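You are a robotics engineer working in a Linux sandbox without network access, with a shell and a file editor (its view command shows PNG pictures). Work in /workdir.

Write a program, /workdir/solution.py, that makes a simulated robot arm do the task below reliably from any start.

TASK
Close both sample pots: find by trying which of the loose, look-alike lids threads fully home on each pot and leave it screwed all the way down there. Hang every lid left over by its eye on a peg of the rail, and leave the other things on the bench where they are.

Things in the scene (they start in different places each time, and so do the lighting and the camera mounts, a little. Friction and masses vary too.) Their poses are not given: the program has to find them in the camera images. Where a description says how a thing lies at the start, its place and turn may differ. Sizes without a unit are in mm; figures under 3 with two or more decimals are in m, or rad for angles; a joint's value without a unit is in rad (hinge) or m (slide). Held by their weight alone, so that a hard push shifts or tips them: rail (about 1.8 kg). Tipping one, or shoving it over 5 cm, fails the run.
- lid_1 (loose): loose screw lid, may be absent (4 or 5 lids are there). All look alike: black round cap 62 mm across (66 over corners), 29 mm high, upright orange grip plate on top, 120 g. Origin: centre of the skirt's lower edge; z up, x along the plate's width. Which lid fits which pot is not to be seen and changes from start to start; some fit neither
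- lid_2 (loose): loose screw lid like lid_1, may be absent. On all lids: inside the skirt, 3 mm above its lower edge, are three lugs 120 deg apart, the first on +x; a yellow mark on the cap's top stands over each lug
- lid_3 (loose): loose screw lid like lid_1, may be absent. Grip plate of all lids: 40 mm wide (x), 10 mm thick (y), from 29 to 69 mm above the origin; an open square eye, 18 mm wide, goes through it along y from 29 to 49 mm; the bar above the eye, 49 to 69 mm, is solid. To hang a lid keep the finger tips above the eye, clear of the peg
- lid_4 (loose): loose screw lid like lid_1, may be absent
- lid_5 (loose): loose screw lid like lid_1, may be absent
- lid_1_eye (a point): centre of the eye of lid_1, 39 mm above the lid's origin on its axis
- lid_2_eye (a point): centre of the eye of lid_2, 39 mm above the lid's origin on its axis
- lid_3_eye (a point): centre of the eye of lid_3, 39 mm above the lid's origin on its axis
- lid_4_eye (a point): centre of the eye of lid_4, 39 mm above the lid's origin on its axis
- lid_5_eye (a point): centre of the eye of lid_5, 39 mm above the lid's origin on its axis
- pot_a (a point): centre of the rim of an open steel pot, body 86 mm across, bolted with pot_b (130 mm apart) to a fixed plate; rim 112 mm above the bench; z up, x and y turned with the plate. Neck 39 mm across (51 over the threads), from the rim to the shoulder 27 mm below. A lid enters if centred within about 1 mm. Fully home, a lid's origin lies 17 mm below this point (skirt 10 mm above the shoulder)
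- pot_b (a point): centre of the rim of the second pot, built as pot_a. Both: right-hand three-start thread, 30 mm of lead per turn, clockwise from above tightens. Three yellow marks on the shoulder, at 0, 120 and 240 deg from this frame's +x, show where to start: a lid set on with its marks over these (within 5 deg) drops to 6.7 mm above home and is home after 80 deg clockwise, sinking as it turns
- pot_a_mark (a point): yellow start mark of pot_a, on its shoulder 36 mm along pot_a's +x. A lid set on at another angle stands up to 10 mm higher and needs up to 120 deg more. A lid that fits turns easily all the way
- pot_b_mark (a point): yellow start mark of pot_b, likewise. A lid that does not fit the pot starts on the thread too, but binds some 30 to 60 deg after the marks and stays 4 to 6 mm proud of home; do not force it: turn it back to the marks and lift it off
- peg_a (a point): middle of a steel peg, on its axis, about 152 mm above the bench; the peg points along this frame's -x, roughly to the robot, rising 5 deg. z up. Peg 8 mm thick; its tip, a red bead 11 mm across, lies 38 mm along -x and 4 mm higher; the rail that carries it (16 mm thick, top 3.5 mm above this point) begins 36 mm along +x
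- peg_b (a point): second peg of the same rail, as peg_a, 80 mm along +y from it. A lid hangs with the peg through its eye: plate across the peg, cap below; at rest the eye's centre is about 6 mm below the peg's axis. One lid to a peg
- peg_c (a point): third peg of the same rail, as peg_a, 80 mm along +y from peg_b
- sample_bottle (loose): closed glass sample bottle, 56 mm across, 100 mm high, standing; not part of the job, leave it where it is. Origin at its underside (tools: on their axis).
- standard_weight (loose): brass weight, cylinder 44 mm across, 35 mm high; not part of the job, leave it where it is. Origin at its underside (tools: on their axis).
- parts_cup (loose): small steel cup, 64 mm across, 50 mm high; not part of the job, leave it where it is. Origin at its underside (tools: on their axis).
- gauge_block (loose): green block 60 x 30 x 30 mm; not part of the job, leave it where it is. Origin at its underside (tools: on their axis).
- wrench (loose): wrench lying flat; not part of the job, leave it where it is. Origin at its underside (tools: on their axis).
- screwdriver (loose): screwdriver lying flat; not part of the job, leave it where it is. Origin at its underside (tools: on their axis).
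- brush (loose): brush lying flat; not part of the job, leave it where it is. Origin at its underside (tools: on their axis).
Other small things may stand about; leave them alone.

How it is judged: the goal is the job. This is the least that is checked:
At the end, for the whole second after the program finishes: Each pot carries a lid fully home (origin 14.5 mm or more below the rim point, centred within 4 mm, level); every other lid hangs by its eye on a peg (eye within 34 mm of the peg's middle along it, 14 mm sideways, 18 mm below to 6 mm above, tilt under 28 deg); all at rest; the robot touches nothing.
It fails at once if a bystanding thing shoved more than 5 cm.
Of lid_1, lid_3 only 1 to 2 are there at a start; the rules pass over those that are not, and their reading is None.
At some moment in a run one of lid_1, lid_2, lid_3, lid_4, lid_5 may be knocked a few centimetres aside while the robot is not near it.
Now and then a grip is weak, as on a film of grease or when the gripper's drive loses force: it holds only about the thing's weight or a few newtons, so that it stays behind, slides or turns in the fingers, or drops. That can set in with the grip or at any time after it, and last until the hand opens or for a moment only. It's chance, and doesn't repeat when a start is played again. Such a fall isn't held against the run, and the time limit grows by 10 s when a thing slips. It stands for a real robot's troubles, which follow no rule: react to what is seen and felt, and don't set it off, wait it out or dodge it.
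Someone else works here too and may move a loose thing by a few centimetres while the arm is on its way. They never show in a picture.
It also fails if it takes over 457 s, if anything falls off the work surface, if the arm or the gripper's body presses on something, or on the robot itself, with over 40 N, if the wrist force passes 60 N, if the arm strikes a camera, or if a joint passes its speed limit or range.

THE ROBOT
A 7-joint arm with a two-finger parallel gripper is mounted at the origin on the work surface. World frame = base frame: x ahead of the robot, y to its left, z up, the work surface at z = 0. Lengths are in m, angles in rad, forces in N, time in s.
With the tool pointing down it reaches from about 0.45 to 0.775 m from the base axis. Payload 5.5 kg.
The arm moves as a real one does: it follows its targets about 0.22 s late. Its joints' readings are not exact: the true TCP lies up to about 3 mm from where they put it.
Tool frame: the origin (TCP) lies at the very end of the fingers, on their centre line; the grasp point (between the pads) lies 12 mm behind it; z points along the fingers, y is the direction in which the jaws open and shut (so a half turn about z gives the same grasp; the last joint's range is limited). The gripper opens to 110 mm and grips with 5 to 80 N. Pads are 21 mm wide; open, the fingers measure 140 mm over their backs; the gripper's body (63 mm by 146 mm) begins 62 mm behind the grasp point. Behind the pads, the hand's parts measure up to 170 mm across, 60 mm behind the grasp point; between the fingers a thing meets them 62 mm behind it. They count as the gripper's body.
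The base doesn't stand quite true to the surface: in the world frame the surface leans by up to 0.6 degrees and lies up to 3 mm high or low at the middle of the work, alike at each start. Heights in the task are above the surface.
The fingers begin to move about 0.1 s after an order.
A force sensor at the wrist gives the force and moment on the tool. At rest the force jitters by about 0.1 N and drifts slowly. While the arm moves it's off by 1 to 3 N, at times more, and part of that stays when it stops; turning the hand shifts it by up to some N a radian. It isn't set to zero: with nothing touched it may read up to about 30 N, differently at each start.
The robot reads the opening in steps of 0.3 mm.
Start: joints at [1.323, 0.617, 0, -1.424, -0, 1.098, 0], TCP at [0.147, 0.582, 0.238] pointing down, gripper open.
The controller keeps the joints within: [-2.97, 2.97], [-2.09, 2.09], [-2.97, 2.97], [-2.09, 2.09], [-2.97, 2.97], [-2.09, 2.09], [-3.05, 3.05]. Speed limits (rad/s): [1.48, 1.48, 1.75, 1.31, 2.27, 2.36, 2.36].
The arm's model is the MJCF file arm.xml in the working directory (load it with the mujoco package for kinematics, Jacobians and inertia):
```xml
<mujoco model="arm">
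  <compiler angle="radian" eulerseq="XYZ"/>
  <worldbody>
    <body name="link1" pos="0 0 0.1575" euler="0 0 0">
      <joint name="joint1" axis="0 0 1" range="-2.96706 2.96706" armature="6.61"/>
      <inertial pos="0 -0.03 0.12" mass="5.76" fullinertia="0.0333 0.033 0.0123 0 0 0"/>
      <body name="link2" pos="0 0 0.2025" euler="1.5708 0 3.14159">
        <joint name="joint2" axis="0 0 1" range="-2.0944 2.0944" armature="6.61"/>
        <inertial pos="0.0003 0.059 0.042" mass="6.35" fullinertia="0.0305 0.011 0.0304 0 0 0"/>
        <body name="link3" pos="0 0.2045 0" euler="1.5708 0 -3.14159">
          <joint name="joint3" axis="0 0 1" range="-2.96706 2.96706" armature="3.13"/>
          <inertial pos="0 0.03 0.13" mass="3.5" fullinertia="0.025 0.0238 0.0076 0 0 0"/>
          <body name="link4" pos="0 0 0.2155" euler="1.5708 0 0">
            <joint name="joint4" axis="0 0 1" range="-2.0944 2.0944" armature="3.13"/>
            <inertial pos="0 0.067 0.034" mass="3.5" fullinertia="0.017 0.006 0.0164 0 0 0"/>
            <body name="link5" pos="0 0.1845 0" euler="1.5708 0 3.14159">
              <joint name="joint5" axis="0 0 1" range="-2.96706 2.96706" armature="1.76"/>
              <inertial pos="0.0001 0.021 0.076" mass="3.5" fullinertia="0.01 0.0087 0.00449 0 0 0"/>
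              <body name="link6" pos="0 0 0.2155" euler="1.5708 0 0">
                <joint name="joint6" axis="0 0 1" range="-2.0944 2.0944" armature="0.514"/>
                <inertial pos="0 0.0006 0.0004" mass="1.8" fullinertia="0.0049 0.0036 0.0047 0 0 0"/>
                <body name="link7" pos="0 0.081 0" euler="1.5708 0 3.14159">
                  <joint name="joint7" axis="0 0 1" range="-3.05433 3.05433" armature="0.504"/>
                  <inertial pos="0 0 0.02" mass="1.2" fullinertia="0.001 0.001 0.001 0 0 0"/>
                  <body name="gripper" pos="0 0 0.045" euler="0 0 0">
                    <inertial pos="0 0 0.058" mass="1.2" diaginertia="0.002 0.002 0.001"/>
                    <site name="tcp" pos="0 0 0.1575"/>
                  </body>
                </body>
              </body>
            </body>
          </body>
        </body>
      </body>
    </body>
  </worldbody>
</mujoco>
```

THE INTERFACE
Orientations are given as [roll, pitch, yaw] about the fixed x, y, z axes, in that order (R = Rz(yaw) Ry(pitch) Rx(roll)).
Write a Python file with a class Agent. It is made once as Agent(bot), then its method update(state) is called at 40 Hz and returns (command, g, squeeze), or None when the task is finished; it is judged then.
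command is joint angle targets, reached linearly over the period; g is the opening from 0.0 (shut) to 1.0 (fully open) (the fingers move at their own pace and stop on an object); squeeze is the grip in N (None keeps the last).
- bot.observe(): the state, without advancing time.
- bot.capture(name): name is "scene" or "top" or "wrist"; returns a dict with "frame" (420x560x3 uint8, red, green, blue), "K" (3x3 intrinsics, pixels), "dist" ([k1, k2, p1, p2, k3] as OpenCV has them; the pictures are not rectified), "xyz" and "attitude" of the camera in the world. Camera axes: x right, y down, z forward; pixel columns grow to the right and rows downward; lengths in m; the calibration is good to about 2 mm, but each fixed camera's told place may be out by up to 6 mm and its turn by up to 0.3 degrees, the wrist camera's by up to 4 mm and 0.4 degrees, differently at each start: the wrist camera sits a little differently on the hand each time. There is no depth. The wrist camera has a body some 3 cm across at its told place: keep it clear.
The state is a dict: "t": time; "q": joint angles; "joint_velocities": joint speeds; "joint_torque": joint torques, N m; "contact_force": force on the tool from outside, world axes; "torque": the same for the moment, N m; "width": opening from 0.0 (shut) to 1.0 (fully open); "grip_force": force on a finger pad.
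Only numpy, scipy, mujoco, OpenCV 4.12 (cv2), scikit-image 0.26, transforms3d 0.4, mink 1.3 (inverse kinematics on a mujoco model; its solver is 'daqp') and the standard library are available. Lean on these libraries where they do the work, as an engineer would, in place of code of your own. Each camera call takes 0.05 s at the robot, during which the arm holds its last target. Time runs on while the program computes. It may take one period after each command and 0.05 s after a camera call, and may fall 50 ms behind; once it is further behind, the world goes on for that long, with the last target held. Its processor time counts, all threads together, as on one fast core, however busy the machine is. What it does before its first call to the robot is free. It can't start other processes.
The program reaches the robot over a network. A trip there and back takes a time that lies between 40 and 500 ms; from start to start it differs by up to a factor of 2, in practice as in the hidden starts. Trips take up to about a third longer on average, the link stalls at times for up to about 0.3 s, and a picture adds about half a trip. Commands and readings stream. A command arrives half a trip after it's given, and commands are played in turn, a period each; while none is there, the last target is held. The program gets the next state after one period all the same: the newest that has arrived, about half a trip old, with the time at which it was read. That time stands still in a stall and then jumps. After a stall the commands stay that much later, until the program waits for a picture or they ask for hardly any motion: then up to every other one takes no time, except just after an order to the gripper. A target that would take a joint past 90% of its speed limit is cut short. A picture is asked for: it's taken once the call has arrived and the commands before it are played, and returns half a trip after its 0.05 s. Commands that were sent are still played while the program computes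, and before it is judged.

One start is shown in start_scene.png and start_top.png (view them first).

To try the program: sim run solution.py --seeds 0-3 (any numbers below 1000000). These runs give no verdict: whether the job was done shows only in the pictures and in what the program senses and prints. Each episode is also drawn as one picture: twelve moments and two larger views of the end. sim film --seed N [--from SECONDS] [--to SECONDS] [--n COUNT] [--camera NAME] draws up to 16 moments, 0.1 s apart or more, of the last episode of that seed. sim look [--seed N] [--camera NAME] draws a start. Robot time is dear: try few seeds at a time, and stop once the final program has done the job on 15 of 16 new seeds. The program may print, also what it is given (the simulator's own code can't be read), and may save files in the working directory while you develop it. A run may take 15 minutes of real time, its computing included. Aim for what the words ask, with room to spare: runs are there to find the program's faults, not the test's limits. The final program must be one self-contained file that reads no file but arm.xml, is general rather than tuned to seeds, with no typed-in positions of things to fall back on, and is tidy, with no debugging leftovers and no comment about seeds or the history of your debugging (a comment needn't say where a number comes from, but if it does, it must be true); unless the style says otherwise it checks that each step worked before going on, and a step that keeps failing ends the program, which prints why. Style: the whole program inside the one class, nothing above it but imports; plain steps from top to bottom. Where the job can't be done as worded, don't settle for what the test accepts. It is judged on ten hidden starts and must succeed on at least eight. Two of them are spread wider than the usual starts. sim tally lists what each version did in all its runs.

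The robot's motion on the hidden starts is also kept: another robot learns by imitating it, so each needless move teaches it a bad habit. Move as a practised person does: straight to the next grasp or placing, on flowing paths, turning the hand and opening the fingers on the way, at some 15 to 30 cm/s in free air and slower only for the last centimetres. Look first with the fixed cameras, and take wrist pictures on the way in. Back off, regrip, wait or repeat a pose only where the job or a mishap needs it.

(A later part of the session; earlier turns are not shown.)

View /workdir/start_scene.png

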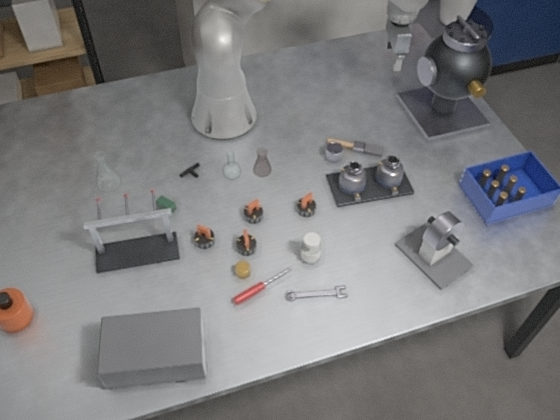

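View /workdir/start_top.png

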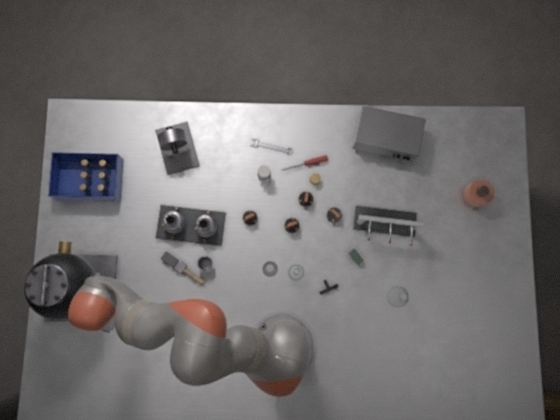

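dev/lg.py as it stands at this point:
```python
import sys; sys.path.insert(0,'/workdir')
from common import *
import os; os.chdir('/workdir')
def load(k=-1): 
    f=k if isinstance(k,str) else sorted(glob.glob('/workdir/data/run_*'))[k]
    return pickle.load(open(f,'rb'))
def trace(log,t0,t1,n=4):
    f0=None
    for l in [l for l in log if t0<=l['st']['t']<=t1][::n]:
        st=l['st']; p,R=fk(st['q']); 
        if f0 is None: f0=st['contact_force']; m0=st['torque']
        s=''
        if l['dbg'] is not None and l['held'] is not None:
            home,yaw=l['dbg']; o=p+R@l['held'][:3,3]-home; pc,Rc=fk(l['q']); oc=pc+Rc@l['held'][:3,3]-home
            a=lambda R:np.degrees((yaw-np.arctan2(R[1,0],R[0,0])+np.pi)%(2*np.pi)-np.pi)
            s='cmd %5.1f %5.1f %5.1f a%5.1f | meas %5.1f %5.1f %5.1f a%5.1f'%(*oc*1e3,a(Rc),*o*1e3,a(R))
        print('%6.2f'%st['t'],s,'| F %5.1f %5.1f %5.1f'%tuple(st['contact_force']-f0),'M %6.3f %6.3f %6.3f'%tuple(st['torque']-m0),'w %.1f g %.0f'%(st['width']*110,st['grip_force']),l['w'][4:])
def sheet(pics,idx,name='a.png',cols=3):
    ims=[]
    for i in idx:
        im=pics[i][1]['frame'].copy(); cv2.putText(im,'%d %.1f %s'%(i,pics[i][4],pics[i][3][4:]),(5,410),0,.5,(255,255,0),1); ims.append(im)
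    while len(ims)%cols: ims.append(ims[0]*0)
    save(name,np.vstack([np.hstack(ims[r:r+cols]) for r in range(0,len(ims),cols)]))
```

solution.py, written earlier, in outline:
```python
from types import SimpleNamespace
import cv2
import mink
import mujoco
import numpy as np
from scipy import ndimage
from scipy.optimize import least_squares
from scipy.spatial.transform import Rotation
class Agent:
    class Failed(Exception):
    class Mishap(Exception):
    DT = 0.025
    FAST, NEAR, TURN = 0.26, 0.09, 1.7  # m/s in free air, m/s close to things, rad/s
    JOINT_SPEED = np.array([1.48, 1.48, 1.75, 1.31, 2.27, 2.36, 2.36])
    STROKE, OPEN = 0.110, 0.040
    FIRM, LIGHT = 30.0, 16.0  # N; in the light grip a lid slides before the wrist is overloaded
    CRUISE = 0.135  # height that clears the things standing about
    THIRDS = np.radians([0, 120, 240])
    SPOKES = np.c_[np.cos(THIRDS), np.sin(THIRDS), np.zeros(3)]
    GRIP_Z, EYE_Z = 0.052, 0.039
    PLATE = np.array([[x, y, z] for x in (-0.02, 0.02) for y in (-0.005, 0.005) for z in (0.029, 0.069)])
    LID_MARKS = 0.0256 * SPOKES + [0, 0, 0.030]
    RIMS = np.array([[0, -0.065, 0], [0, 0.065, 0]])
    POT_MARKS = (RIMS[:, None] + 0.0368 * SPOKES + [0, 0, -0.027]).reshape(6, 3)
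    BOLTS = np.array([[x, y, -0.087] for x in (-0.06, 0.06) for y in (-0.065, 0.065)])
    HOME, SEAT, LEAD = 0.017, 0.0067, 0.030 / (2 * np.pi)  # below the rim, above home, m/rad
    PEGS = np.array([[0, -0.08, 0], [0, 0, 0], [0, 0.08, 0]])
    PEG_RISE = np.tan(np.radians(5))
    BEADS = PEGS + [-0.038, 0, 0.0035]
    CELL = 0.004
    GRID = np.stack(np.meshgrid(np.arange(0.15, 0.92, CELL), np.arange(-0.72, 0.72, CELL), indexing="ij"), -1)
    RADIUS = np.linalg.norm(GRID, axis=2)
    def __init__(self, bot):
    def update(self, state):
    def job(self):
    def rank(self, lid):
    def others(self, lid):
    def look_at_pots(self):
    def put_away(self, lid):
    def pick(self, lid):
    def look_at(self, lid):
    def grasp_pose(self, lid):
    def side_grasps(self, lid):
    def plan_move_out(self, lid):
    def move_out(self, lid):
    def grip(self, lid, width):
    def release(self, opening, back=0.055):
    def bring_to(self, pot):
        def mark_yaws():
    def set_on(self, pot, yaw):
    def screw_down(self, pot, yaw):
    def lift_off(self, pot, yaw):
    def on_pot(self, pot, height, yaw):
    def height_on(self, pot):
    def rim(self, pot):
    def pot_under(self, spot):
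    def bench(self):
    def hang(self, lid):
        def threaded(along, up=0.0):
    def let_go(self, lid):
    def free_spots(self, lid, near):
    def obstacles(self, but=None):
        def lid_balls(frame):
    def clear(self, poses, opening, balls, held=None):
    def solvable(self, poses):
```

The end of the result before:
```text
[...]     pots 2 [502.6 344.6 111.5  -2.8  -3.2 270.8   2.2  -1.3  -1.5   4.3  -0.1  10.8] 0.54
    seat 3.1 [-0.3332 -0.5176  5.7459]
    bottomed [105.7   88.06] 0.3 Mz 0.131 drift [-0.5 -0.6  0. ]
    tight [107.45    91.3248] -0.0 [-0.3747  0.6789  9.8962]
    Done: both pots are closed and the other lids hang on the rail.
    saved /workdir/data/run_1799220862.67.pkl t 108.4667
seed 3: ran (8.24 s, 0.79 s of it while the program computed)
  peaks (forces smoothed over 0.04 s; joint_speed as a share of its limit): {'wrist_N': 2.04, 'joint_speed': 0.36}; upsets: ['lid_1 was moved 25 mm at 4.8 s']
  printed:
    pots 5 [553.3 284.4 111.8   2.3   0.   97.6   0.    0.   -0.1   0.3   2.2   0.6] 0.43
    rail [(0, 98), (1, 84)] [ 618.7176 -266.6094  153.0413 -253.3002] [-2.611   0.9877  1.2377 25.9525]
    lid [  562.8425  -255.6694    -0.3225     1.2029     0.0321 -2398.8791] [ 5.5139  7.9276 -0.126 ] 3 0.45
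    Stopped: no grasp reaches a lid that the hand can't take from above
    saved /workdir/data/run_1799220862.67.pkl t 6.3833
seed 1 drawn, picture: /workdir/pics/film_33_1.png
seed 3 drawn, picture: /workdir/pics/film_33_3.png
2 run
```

```bash
cd /workdir; sed -i 's/run_{s._t0:.2f}/run_{s._t0:.2f}_{_os.urandom(2).hex()}/' dev/wrap.txt; cd dev; python -c "
from lg import *
log,c=load('/workdir/data/run_1799220605.91.pkl')
for l in log:
    if 28.2<l['st']['t']<29.0: print(l['st']['t'],l['f'],round(l['st']['grip_force'],2),l['st']['width']*110,l['st']['contact_force'])
trace(log,31,33.5,4)
g=np.array([(l['st']['t'],l['st']['grip_force'],l['f']) for l in log if l['held'] is not None]); print(g[g[:,1]<14])
"
```

```text
28.275 16.0 30.0 9.860180995475114 [-0.2752 -1.7514 -7.0965]
28.3 16.0 30.0 9.860180995475114 [-0.3343 -1.6302 -7.536 ]
28.3167 16.0 30.0 9.860180995475114 [-0.2961 -1.7016 -7.4628]
28.3417 16.0 30.0 9.860180995475114 [-0.1557 -1.668  -7.3093]
28.3583 16.0 30.0 9.860180995475114 [-0.1769 -1.6743 -7.176 ]
28.3583 16.0 30.0 9.860180995475114 [-0.1769 -1.6743 -7.176 ]
28.3583 16.0 30.0 9.860180995475114 [-0.1769 -1.6743 -7.176 ]
28.45 16.0 30.0 9.860180995475114 [-0.0399 -1.7158 -7.5227]
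28.475 16.0 30.0 9.860180995475114 [ 0.193  -1.742  -7.4711]
28.5 16.0 30.0 9.860180995475114 [ 0.0068 -1.82   -7.3914]
28.525 16.0 30.0 9.860180995475114 [-0.0128 -1.9474 -7.4541]
28.55 16.0 30.0 9.860180995475114 [-0.0407 -1.933  -7.3947]
28.575 16.0 30.0 9.860180995475114 [-0.0294 -2.0499 -7.4172]
28.6 16.0 15.98 9.860180995475114 [-0.1942 -1.815  -7.3997]
28.625 16.0 16.0 9.860180995475114 [ 0.0087 -1.9459 -7.5176]
28.65 16.0 16.0 9.860180995475114 [ 0.1346 -2.0291 -7.3914]
28.6667 16.0 16.0 9.860180995475114 [ 0.1154 -2.0098 -7.4724]
28.6917 16.0 16.0 9.860180995475114 [ 0.1124 -2.0692 -7.4061]
28.7167 16.0 16.0 9.860180995475114 [ 0.2004 -2.2269 -7.493 ]
28.7417 16.0 16.0 9.860180995475114 [ 0.1579 -2.1205 -7.3244]
28.7667 16.0 16.0 9.860180995475114 [-0.0135 -2.2842 -7.3282]
28.8 16.0 16.0 9.860180995475114 [ 0.1882 -2.6492 -7.1797]
28.825 16.0 16.0 9.860180995475114 [ 0.1415 -2.7313 -7.1858]
28.85 16.0 16.0 9.860180995475114 [-0.0233 -2.7193 -7.0406]
28.875 16.0 16.0 9.860180995475114 [ 0.0137 -2.6353 -7.3617]
28.9 16.0 16.0 9.860180995475114 [-0.6387 -2.8233 -7.461 ]
28.925 16.0 16.0 9.860180995475114 [-0.6603 -2.7995 -7.6308]
28.9417 16.0 16.0 9.860180995475114 [-0.4528 -3.0385 -7.2664]
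28.9417 16.0 16.0 9.860180995475114 [-0.4528 -3.0385 -7.2664]
28.9583 16.0 16.0 9.860180995475114 [-0.5805 -3.2061 -7.0789]
28.9833 16.0 16.0 9.860180995475114 [ 0.1372 -2.9133 -6.6183]
 31.00 cmd  -0.0  -0.0   9.3 a -0.0 | meas  -0.0  -0.0  15.5 a  0.0 | F   0.0   0.0   0.0 M  0.000  0.000  0.000 w 9.9 g 16 put_away/set_on/step
 31.07 cmd  -0.0  -0.0   9.0 a -0.0 | meas  -0.0  -0.0  15.2 a  0.0 | F   0.1   0.2  -0.2 M  0.007 -0.000 -0.003 w 9.9 g 16 put_away/set_on/step
 31.20 cmd  -0.0  -0.0   8.7 a -0.0 | meas  -0.0  -0.0  14.7 a -0.0 | F   0.2   0.0   0.0 M -0.004 -0.006 -0.005 w 9.9 g 16 put_away/set_on/step
 31.29 cmd  -0.0  -0.0   8.4 a -0.0 | meas  -0.0  -0.0  14.1 a  0.0 | F   0.1   0.1   0.0 M -0.010  0.001 -0.003 w 9.9 g 16 put_away/set_on/step
 31.38 cmd  -0.0  -0.0   8.1 a -0.0 | meas  -0.0  -0.0  13.2 a -0.0 | F   0.2   0.2   0.0 M -0.007 -0.004 -0.006 w 9.9 g 16 put_away/set_on/step
 31.50 cmd  -0.0  -0.0   7.8 a -0.0 | meas  -0.0  -0.0  12.0 a  0.0 | F   0.2   0.3  -0.2 M -0.007 -0.006 -0.012 w 9.9 g 16 put_away/set_on/step
 31.60 cmd  -0.0  -0.0   7.5 a -0.0 | meas  -0.0  -0.0  10.9 a  0.0 | F   0.1   0.2   0.1 M -0.028 -0.008 -0.012 w 9.9 g 16 put_away/set_on/step
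 31.70 cmd   0.0   0.0  11.1 a  2.1 | meas   0.2   0.1  10.2 a  0.0 | F   0.0  -1.0  12.1 M -0.282 -0.098 -0.039 w 9.9 g 16 put_away/screw_down/step
 31.77 cmd   0.0   0.0  10.9 a  4.9 | meas   0.4   0.2   9.9 a  0.0 | F   0.1  -1.6  19.5 M -0.421 -0.059 -0.076 w 9.9 g 16 put_away/screw_down/step
 31.88 cmd   0.0   0.0  10.6 a  7.7 | meas   0.7   0.3   9.6 a  0.0 | F  -0.2  -1.9  29.1 M -0.563  0.038 -0.104 w 9.9 g 16 put_away/screw_down/step
 32.00 cmd   0.0   0.0  10.4 a 10.5 | meas   0.8   0.4   9.2 a  0.0 | F   0.4  -1.4  28.2 M -0.417 -0.160 -0.115 w 9.9 g 16 put_away/screw_down/step
 32.09 cmd   0.0   0.0  10.2 a 13.3 | meas   0.7   0.3   9.6 a  0.4 | F   2.1   0.3   7.5 M  0.058 -0.588 -0.017 w 9.9 g 16 put_away/screw_down/step
 32.19 cmd   0.0   0.0   9.9 a 16.1 | meas   0.2   0.1  10.2 a  1.9 | F   0.4   0.6   0.6 M -0.020 -0.067 -0.013 w 9.9 g 16 put_away/screw_down/step
 32.26 cmd   0.0   0.0   9.7 a 18.9 | meas   0.0  -0.0  10.4 a  3.2 | F   0.2   0.3  -0.2 M -0.011  0.001 -0.004 w 9.9 g 16 put_away/screw_down/step
 32.39 cmd   0.0   0.0   9.5 a 21.7 | meas  -0.0  -0.0  10.5 a  6.4 | F  -0.2   0.6  -0.0 M -0.012 -0.002 -0.002 w 9.9 g 16 put_away/screw_down/step
 32.48 cmd   0.0   0.0   9.2 a 24.5 | meas  -0.0  -0.0  10.4 a  8.6 | F  -0.4   0.2   0.1 M -0.015  0.008  0.008 w 9.9 g 16 put_away/screw_down/step
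 32.60 cmd   0.0   0.0   9.0 a 27.3 | meas  -0.0  -0.0  10.2 a 12.0 | F   0.0  -0.2  -0.3 M -0.010  0.010 -0.018 w 9.9 g 16 put_away/screw_down/step
 32.70 cmd   0.0   0.0   8.8 a 30.1 | meas  -0.0  -0.0  10.0 a 14.8 | F  -0.3   0.3  -0.2 M -0.026  0.012 -0.009 w 9.9 g 16 put_away/screw_down/step
 32.79 cmd   0.0   0.0   8.5 a 32.9 | meas  -0.0  -0.0   9.8 a 17.2 | F   0.5   0.2  -0.1 M -0.025  0.024 -0.018 w 9.9 g 16 put_away/screw_down/step
 32.89 cmd   0.0   0.0   8.3 a 35.7 | meas  -0.0  -0.0   9.6 a 19.3 | F  -0.4   0.5  -0.2 M -0.012  0.015 -0.010 w 9.9 g 16 put_away/screw_down/step
 33.00 cmd   0.0   0.0   8.1 a 38.5 | meas   0.0   0.0   9.4 a 22.0 | F  -0.1   0.6   1.6 M  0.055  0.045 -0.003 w 9.9 g 16 put_away/screw_down/step
 33.10 cmd   0.0   0.0   7.8 a 41.3 | meas   0.0   0.1   9.3 a 24.7 | F  -0.9   1.1   2.8 M  0.126  0.092  0.015 w 9.9 g 16 put_away/screw_down/step
 33.19 cmd   0.0   0.0   7.6 a 44.1 | meas   0.1   0.2   9.2 a 27.2 | F  -0.5   0.7   4.9 M  0.181  0.152  0.031 w 9.9 g 16 put_away/screw_down/step
 33.29 cmd   0.0   0.0   9.4 a 45.5 | meas   0.1   0.2   9.0 a 30.0 | F  -0.7   1.5   7.5 M  0.241  0.167  0.038 w 9.9 g 16 put_away/screw_down/step
 33.38 cmd   0.0   0.0   9.4 a 46.9 | meas   0.2   0.3   8.9 a 32.5 | F  -1.0   1.5   9.9 M  0.287  0.165  0.057 w 9.9 g 16 put_away/screw_down/step
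 33.48 cmd   0.0   0.0   9.4 a 48.3 | meas   0.3   0.4   8.8 a 35.1 | F  -0.5   1.7  12.8 M  0.352  0.092  0.077 w 9.9 g 16 put_away/screw_down/step
[[29.2667 12.1935 16.    ]
 [29.2917  8.0408 16.    ]
 [29.325   6.8162 16.    ]]
```

```bash
cd /workdir/dev; cat > d.py <<'E'
from lg import *
from solution import Agent
import time,collections
from types import SimpleNamespace as NS
class Bot:
    def __init__(s,o): s.o=o
    def capture(s,n): return s.o[n]
    def observe(s): return s.o['st']
rng=np.random.default_rng(0); C=collections.Counter(); tm=[]
for i,f in enumerate(sorted(glob.glob('/workdir/data/start_*'))):
    o=pickle.load(open(f,'rb')); a=Agent(Bot(o)); a.state=o['st']; a.q=o['st']['q']; a.pose=a.measured_pose(); a.survey(); L=a.lids
    for k in range(14):
        loc=[rng.uniform(-.10,-.025),rng.uniform(-.10,.16),0]; p=a.apply(a.rail,loc); p[2]=0
        if np.hypot(*p[:2])<.43: continue
        l=NS(frame=a.frame(p,yaw=rng.uniform(0,6.28)),tried=[],mishaps=0); a.lids=[l]+[x for x in L if np.linalg.norm(x.frame[:3,3]-p)>.085][:4]
        a.pose=np.r_[p[:2],.18,np.pi,0]; a.q=a.solve(a.pose,np.array([0,.6,0,-1.4,0,1.1,0]),30)
        if a.grasp_pose(l) is not None: C['plain']+=1; continue
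        t=time.process_time()
        try: c,w=a.plan_move_out(l); C[(w,round(abs(np.degrees(c[0][4]))))]+=1
        except a.Failed as e: n=len(list(a.side_grasps(l))); C['fail']+=1; print(i,np.array(loc[:2]),'r %.2f'%np.hypot(*p[:2]),'grasps',n,len(a.floor),str(e)[:20])
        tm.append(time.process_time()-t)
print(sorted(C.items(),key=str),np.percentile(tm,[50,90,100]))
E
python d.py
```

```text
0 [-0.0522 -0.0299] r 0.59 grasps 6 97 no grasp reaches a l
0 [-0.0357 -0.0913] r 0.64 grasps 2 97 no grasp reaches a l
0 [-0.0538 -0.0002] r 0.57 grasps 4 97 no grasp reaches a l
0 [-0.0264  0.0782] r 0.56 grasps 0 97 no grasp reaches a l
0 [-0.0484  0.0011] r 0.58 grasps 0 97 no grasp reaches a l
0 [-0.0459  0.0366] r 0.56 grasps 4 97 no grasp reaches a l
0 [-0.0732  0.0486] r 0.53 grasps 6 97 no grasp reaches a l
1 [-0.0554 -0.0121] r 0.54 grasps 0 384 no grasp reaches a l
1 [-0.0332 -0.0409] r 0.57 grasps 2 384 no grasp reaches a l
1 [-0.082   0.1279] r 0.51 grasps 0 384 no grasp reaches a l
1 [-0.0748 -0.0609] r 0.53 grasps 4 384 no grasp reaches a l
1 [-0.0403 -0.04  ] r 0.56 grasps 2 384 no grasp reaches a l
1 [-0.0697 -0.0484] r 0.53 grasps 4 384 no grasp reaches a l
1 [-0.0565 -0.0223] r 0.54 grasps 0 384 no grasp reaches a l
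1 [-0.0288  0.0196] r 0.56 grasps 0 384 no grasp reaches a l
1 [-0.0627  0.0376] r 0.53 grasps 0 384 no grasp reaches a l
2 [-0.0301 -0.0701] r 0.61 grasps 2 314 no grasp reaches a l
2 [-0.0333  0.1138] r 0.49 grasps 2 314 no grasp reaches a l
2 [-0.08    0.0401] r 0.50 grasps 4 314 no grasp reaches a l
2 [-0.0302 -0.0895] r 0.63 grasps 4 314 no grasp reaches a l
2 [-0.0539 -0.0926] r 0.62 grasps 12 314 no grasp reaches a l
2 [-0.0303 -0.0828] r 0.62 grasps 4 314 no grasp reaches a l
2 [-0.0275  0.0462] r 0.53 grasps 0 314 no grasp reaches a l
4 [-0.0264  0.0486] r 0.58 grasps 0 229 no grasp reaches a l
4 [-0.0278 -0.0812] r 0.65 grasps 4 229 no grasp reaches a l
5 [-0.0704  0.1271] r 0.45 grasps 10 224 no grasp reaches a l
5 [-0.0316  0.0991] r 0.49 grasps 0 224 no grasp reaches a l
5 [-0.0348  0.0649] r 0.51 grasps 0 224 no grasp reaches a l
5 [-0.0467  0.0197] r 0.52 grasps 0 224 no grasp reaches a l
5 [-0.0258 -0.0524] r 0.58 grasps 0 224 no grasp reaches a l
5 [-0.0548  0.0703] r 0.49 grasps 0 224 no grasp reaches a l
6 [-0.0714 -0.0154] r 0.59 grasps 6 231 no grasp reaches a l
6 [-0.0414  0.0262] r 0.60 grasps 0 231 no grasp reaches a l
6 [-0.0342 -0.0774] r 0.66 grasps 2 231 no grasp reaches a l
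6 [-0.0403 -0.0414] r 0.64 grasps 4 231 no grasp reaches a l
6 [-0.0695 -0.0999] r 0.65 grasps 12 231 no grasp reaches a l
6 [-0.0361 -0.0639] r 0.65 grasps 4 231 no grasp reaches a l
7 [-0.0455 -0.0272] r 0.64 grasps 1 231 no grasp reaches a l
7 [-0.0326 -0.0776] r 0.65 grasps 0 231 no grasp reaches a l
8 [-0.0582 -0.0422] r 0.59 grasps 4 98 no grasp reaches a l
8 [-0.0515  0.0589] r 0.58 grasps 3 98 no grasp reaches a l
8 [-0.0256  0.1402] r 0.61 grasps 2 98 no grasp reaches a l
8 [-0.0558  0.081 ] r 0.58 grasps 2 98 no grasp reaches a l
8 [-0.0744 -0.0379] r 0.57 grasps 6 98 no grasp reaches a l
8 [-0.0561  0.0239] r 0.58 grasps 0 98 no grasp reaches a l
8 [-0.0661  0.0026] r 0.58 grasps 2 98 no grasp reaches a l
8 [-0.0438  0.0674] r 0.59 grasps 0 98 no grasp reaches a l
9 [-0.0432  0.0797] r 0.60 grasps 0 225 no grasp reaches a l
9 [-0.0383 -0.0534] r 0.65 grasps 4 225 no grasp reaches a l
9 [-0.0265  0.0494] r 0.62 grasps 0 225 no grasp reaches a l
9 [-0.0372  0.1023] r 0.60 grasps 0 225 no grasp reaches a l
10 [-0.0526 -0.0073] r 0.56 grasps 4 200 no grasp reaches a l
10 [-0.083   0.1022] r 0.47 grasps 3 200 no grasp reaches a l
10 [-0.0567  0.0393] r 0.52 grasps 0 200 no grasp reaches a l
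10 [-0.043  -0.0714] r 0.61 grasps 4 200 no grasp reaches a l
10 [-0.069   0.0597] r 0.50 grasps 0 200 no grasp reaches a l
10 [-0.0561  0.0906] r 0.49 grasps 4 200 no grasp reaches a l
10 [-0.0653 -0.0254] r 0.56 grasps 4 200 no grasp reaches a l
10 [-0.0479  0.0809] r 0.51 grasps 0 200 no grasp reaches a l
10 [-0.0271  0.0745] r 0.53 grasps 0 200 no grasp reaches a l
10 [-0.0369  0.0265] r 0.55 grasps 0 200 no grasp reaches a l
10 [-0.0806 -0.0594] r 0.57 grasps 10 200 no grasp reaches a l
10 [-0.0367  0.0762] r 0.52 grasps 0 200 no grasp reaches a l
10 [-0.0568  0.0465] r 0.52 grasps 0 200 no grasp reaches a l
10 [-0.0709 -0.0572] r 0.58 grasps 6 200 no grasp reaches a l
11 [-0.0329 -0.0875] r 0.63 grasps 0 531 no grasp reaches a l
11 [-0.0388 -0.0436] r 0.61 grasps 2 531 no grasp reaches a l
11 [-0.0587 -0.0501] r 0.59 grasps 4 531 no grasp reaches a l
11 [-0.042   0.1135] r 0.58 grasps 0 531 no grasp reaches a l
11 [-0.0567  0.0372] r 0.57 grasps 0 531 no grasp reaches a l
11 [-0.0541  0.0588] r 0.57 grasps 0 531 no grasp reaches a l
11 [-0.0368 -0.0789] r 0.62 grasps 6 531 no grasp reaches a l
12 [-0.0294 -0.0319] r 0.62 grasps 4 127 no grasp reaches a l
12 [-0.0638 -0.0525] r 0.61 grasps 8 127 no grasp reaches a l
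12 [-0.042   0.0302] r 0.58 grasps 0 127 no grasp reaches a l
12 [-0.0778  0.0493] r 0.54 grasps 2 127 no grasp reaches a l
12 [-0.0539 -0.0157] r 0.59 grasps 4 127 no grasp reaches a l
12 [-0.0377 -0.0325] r 0.62 grasps 2 127 no grasp reaches a l
12 [-0.0763  0.0321] r 0.55 grasps 6 127 no grasp reaches a l
13 [-0.0458 -0.0617] r 0.57 grasps 2 155 no grasp reaches a l
13 [-0.0452  0.0477] r 0.55 grasps 0 155 no grasp reaches a l
13 [-0.0664  0.0057] r 0.54 grasps 2 155 no grasp reaches a l
13 [-0.0826  0.0692] r 0.51 grasps 5 155 no grasp reaches a l
13 [-0.0353 -0.0296] r 0.57 grasps 0 155 no grasp reaches a l
13 [-0.0574  0.0634] r 0.53 grasps 0 155 no grasp reaches a l
13 [-0.0873 -0.061 ] r 0.53 grasps 8 155 no grasp reaches a l
13 [-0.0395 -0.0941] r 0.59 grasps 6 155 no grasp reaches a l
13 [-0.0645 -0.0437] r 0.55 grasps 4 155 no grasp reaches a l
13 [-0.0833 -0.0267] r 0.53 grasps 3 155 no grasp reaches a l
13 [-0.0687  0.0003] r 0.53 grasps 2 155 no grasp reaches a l
13 [-0.0502  0.0717] r 0.54 grasps 2 155 no grasp reaches a l
13 [-0.0564  0.0913] r 0.53 grasps 6 155 no grasp reaches a l
14 [-0.0559 -0.0661] r 0.59 grasps 6 356 no grasp reaches a l
14 [-0.0328  0.0195] r 0.58 grasps 0 356 no grasp reaches a l
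14 [-0.0636  0.0843] r 0.53 grasps 2 356 no grasp reaches a l
14 [-0.0333 -0.0309] r 0.59 grasps 2 356 no grasp reaches a l
14 [-0.0459  0.0759] r 0.55 grasps 0 356 no grasp reaches a l
14 [-0.0484  0.0524] r 0.55 grasps 0 356 no grasp reaches a l
14 [-0.0498 -0.0983] r 0.61 grasps 10 356 no grasp reaches a l
14 [-0.0684 -0.0016] r 0.55 grasps 0 356 no grasp reaches a l
14 [-0.068   0.0621] r 0.53 grasps 2 356 no grasp reaches a l
14 [-0.0469 -0.04  ] r 0.59 grasps 2 356 no grasp reaches a l
14 [-0.0438  0.0739] r 0.55 grasps 0 356 no grasp reaches a l
15 [-0.0314  0.0954] r 0.51 grasps 2 256 no grasp reaches a l
15 [-0.0296 -0.0934] r 0.59 grasps 2 256 no grasp reaches a l
15 [-0.0819  0.0903] r 0.47 grasps 2 256 no grasp reaches a l
15 [-0.0652 -0.0421] r 0.53 grasps 4 256 no grasp reaches a l
15 [-0.0912 -0.0357] r 0.51 grasps 8 256 no grasp reaches a l
15 [-0.0662  0.128 ] r 0.47 grasps 12 256 no grasp reaches a l
15 [-0.0408 -0.0513] r 0.56 grasps 4 256 no grasp reaches a l
15 [-0.0717  0.0285] r 0.50 grasps 2 256 no grasp reaches a l
15 [-0.0383 -0.055 ] r 0.56 grasps 4 256 no grasp reaches a l
15 [-0.0333 -0.0804] r 0.58 grasps 4 256 no grasp reaches a l
15 [-0.078   0.0042] r 0.50 grasps 2 256 no grasp reaches a l
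15 [-0.0903 -0.0048] r 0.49 grasps 3 256 no grasp reaches a l
15 [-0.0817 -0.0235] r 0.51 grasps 2 256 no grasp reaches a l
16 [-0.0278  0.0193] r 0.60 grasps 0 141 no grasp reaches a l
16 [-0.0501 -0.0427] r 0.61 grasps 4 141 no grasp reaches a l
16 [-0.0403 -0.0137] r 0.61 grasps 2 141 no grasp reaches a l
16 [-0.0456  0.0237] r 0.59 grasps 0 141 no grasp reaches a l
16 [-0.0332  0.0326] r 0.59 grasps 0 141 no grasp reaches a l
16 [-0.0831  0.0179] r 0.55 grasps 8 141 no grasp reaches a l
16 [-0.0512 -0.0287] r 0.60 grasps 4 141 no grasp reaches a l
16 [-0.0372 -0.0962] r 0.65 grasps 6 141 no grasp reaches a l
16 [-0.0701  0.0297] r 0.56 grasps 1 141 no grasp reaches a l
16 [-0.0303 -0.0481] r 0.63 grasps 4 141 no grasp reaches a l
16 [-0.0552  0.1232] r 0.54 grasps 8 141 no grasp reaches a l
17 [-0.0378  0.0362] r 0.61 grasps 0 116 no grasp reaches a l
17 [-0.0538 -0.0295] r 0.60 grasps 2 116 no grasp reaches a l
17 [-0.0407  0.0209] r 0.61 grasps 0 116 no grasp reaches a l
17 [-0.0259  0.008 ] r 0.62 grasps 0 116 no grasp reaches a l
17 [-0.0413 -0.0294] r 0.61 grasps 0 116 no grasp reaches a l
17 [-0.0364 -0.0329] r 0.62 grasps 0 116 no grasp reaches a l
18 [-0.0311 -0.0246] r 0.67 grasps 2 314 no grasp reaches a l
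18 [-0.0268 -0.0051] r 0.67 grasps 0 314 no grasp reaches a l
19 [-0.0254  0.1232] r 0.53 grasps 0 256 no grasp reaches a l
19 [-0.0943 -0.0013] r 0.55 grasps 12 256 no grasp reaches a l
19 [-0.0572  0.0698] r 0.53 grasps 0 256 no grasp reaches a l
19 [-0.0722 -0.0131] r 0.57 grasps 3 256 no grasp reaches a l
19 [-0.0348  0.014 ] r 0.58 grasps 0 256 no grasp reaches a l
19 [-0.0568  0.0104] r 0.57 grasps 4 256 no grasp reaches a l
19 [-0.0382  0.0675] r 0.55 grasps 0 256 no grasp reaches a l
19 [-0.0902 -0.0674] r 0.60 grasps 8 256 no grasp reaches a l
19 [-0.083  -0.0915] r 0.62 grasps 16 256 no grasp reaches a l
19 [-0.042 -0.096] r 0.65 grasps 6 256 no grasp reaches a l
20 [-0.0588 -0.0237] r 0.56 grasps 2 160 no grasp reaches a l
20 [-0.0436  0.0289] r 0.54 grasps 4 160 no grasp reaches a l
20 [-0.0526 -0.0217] r 0.57 grasps 2 160 no grasp reaches a l
20 [-0.0811 -0.0455] r 0.57 grasps 6 160 no grasp reaches a l
20 [-0.0627 -0.0513] r 0.58 grasps 4 160 no grasp reaches a l
20 [-0.0338  0.0429] r 0.54 grasps 0 160 no grasp reaches a l
20 [-0.0427 -0.0368] r 0.59 grasps 6 160 no grasp reaches a l
20 [-0.0506  0.0069] r 0.55 grasps 0 160 no grasp reaches a l
20 [-0.0355  0.0388] r 0.54 grasps 0 160 no grasp reaches a l
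21 [-0.0465  0.0844] r 0.63 grasps 1 280 no grasp reaches a l
21 [-0.0369  0.0313] r 0.65 grasps 2 280 no grasp reaches a l
21 [-0.0663 -0.0243] r 0.63 grasps 6 280 no grasp reaches a l
21 [-0.036  -0.0533] r 0.67 grasps 2 280 no grasp reaches a l
21 [-0.0275  0.0676] r 0.65 grasps 0 280 no grasp reaches a l
22 [-0.0638  0.0581] r 0.50 grasps 4 108 no grasp reaches a l
22 [-0.0709  0.1117] r 0.47 grasps 7 108 no grasp reaches a l
22 [-0.047   0.0418] r 0.52 grasps 0 108 no grasp reaches a l
22 [-0.0508 -0.0965] r 0.57 grasps 8 108 no grasp reaches a l
22 [-0.078   0.0769] r 0.48 grasps 4 108 no grasp reaches a l
22 [-0.0489  0.0996] r 0.50 grasps 0 108 no grasp reaches a l
22 [-0.0574  0.0309] r 0.51 grasps 0 108 no grasp reaches a l
22 [-0.0942  0.1001] r 0.45 grasps 10 108 no grasp reaches a l
22 [-0.0489  0.0046] r 0.53 grasps 0 108 no grasp reaches a l
22 [-0.0496 -0.0035] r 0.53 grasps 0 108 no grasp reaches a l
22 [-0.0277  0.0359] r 0.54 grasps 0 108 no grasp reaches a l
22 [-0.0602  0.1131] r 0.49 grasps 2 108 no grasp reaches a l
23 [-0.0908  0.0669] r 0.48 grasps 0 142 no grasp reaches a l
23 [-0.0382  0.0771] r 0.53 grasps 0 142 no grasp reaches a l
23 [-0.0528 -0.0415] r 0.55 grasps 4 142 no grasp reaches a l
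23 [-0.0421  0.0851] r 0.52 grasps 0 142 no grasp reaches a l
23 [-0.0359 -0.0722] r 0.58 grasps 4 142 no grasp reaches a l
23 [-0.0407 -0.0286] r 0.55 grasps 2 142 no grasp reaches a l
23 [-0.0488  0.1078] r 0.51 grasps 0 142 no grasp reaches a l
23 [-0.0741  0.0455] r 0.50 grasps 0 142 no grasp reaches a l
23 [-0.0578  0.1228] r 0.50 grasps 4 142 no grasp reaches a l
23 [-0.0713 -0.0571] r 0.54 grasps 6 142 no grasp reaches a l
23 [-0.0673  0.0565] r 0.50 grasps 2 142 no grasp reaches a l
[('fail', 182), ('plain', 46), ((0.01, 10), 17), ((0.01, 20), 16), ((0.01, 30), 6), ((0.01, 40), 6), ((0.04, 0), 12), ((0.04, 10), 17), ((0.04, 20), 15), ((0.04, 30), 6), ((0.04, 40), 6), ((0.04, 50), 5)] [0.0165 0.1032 0.3497]
```

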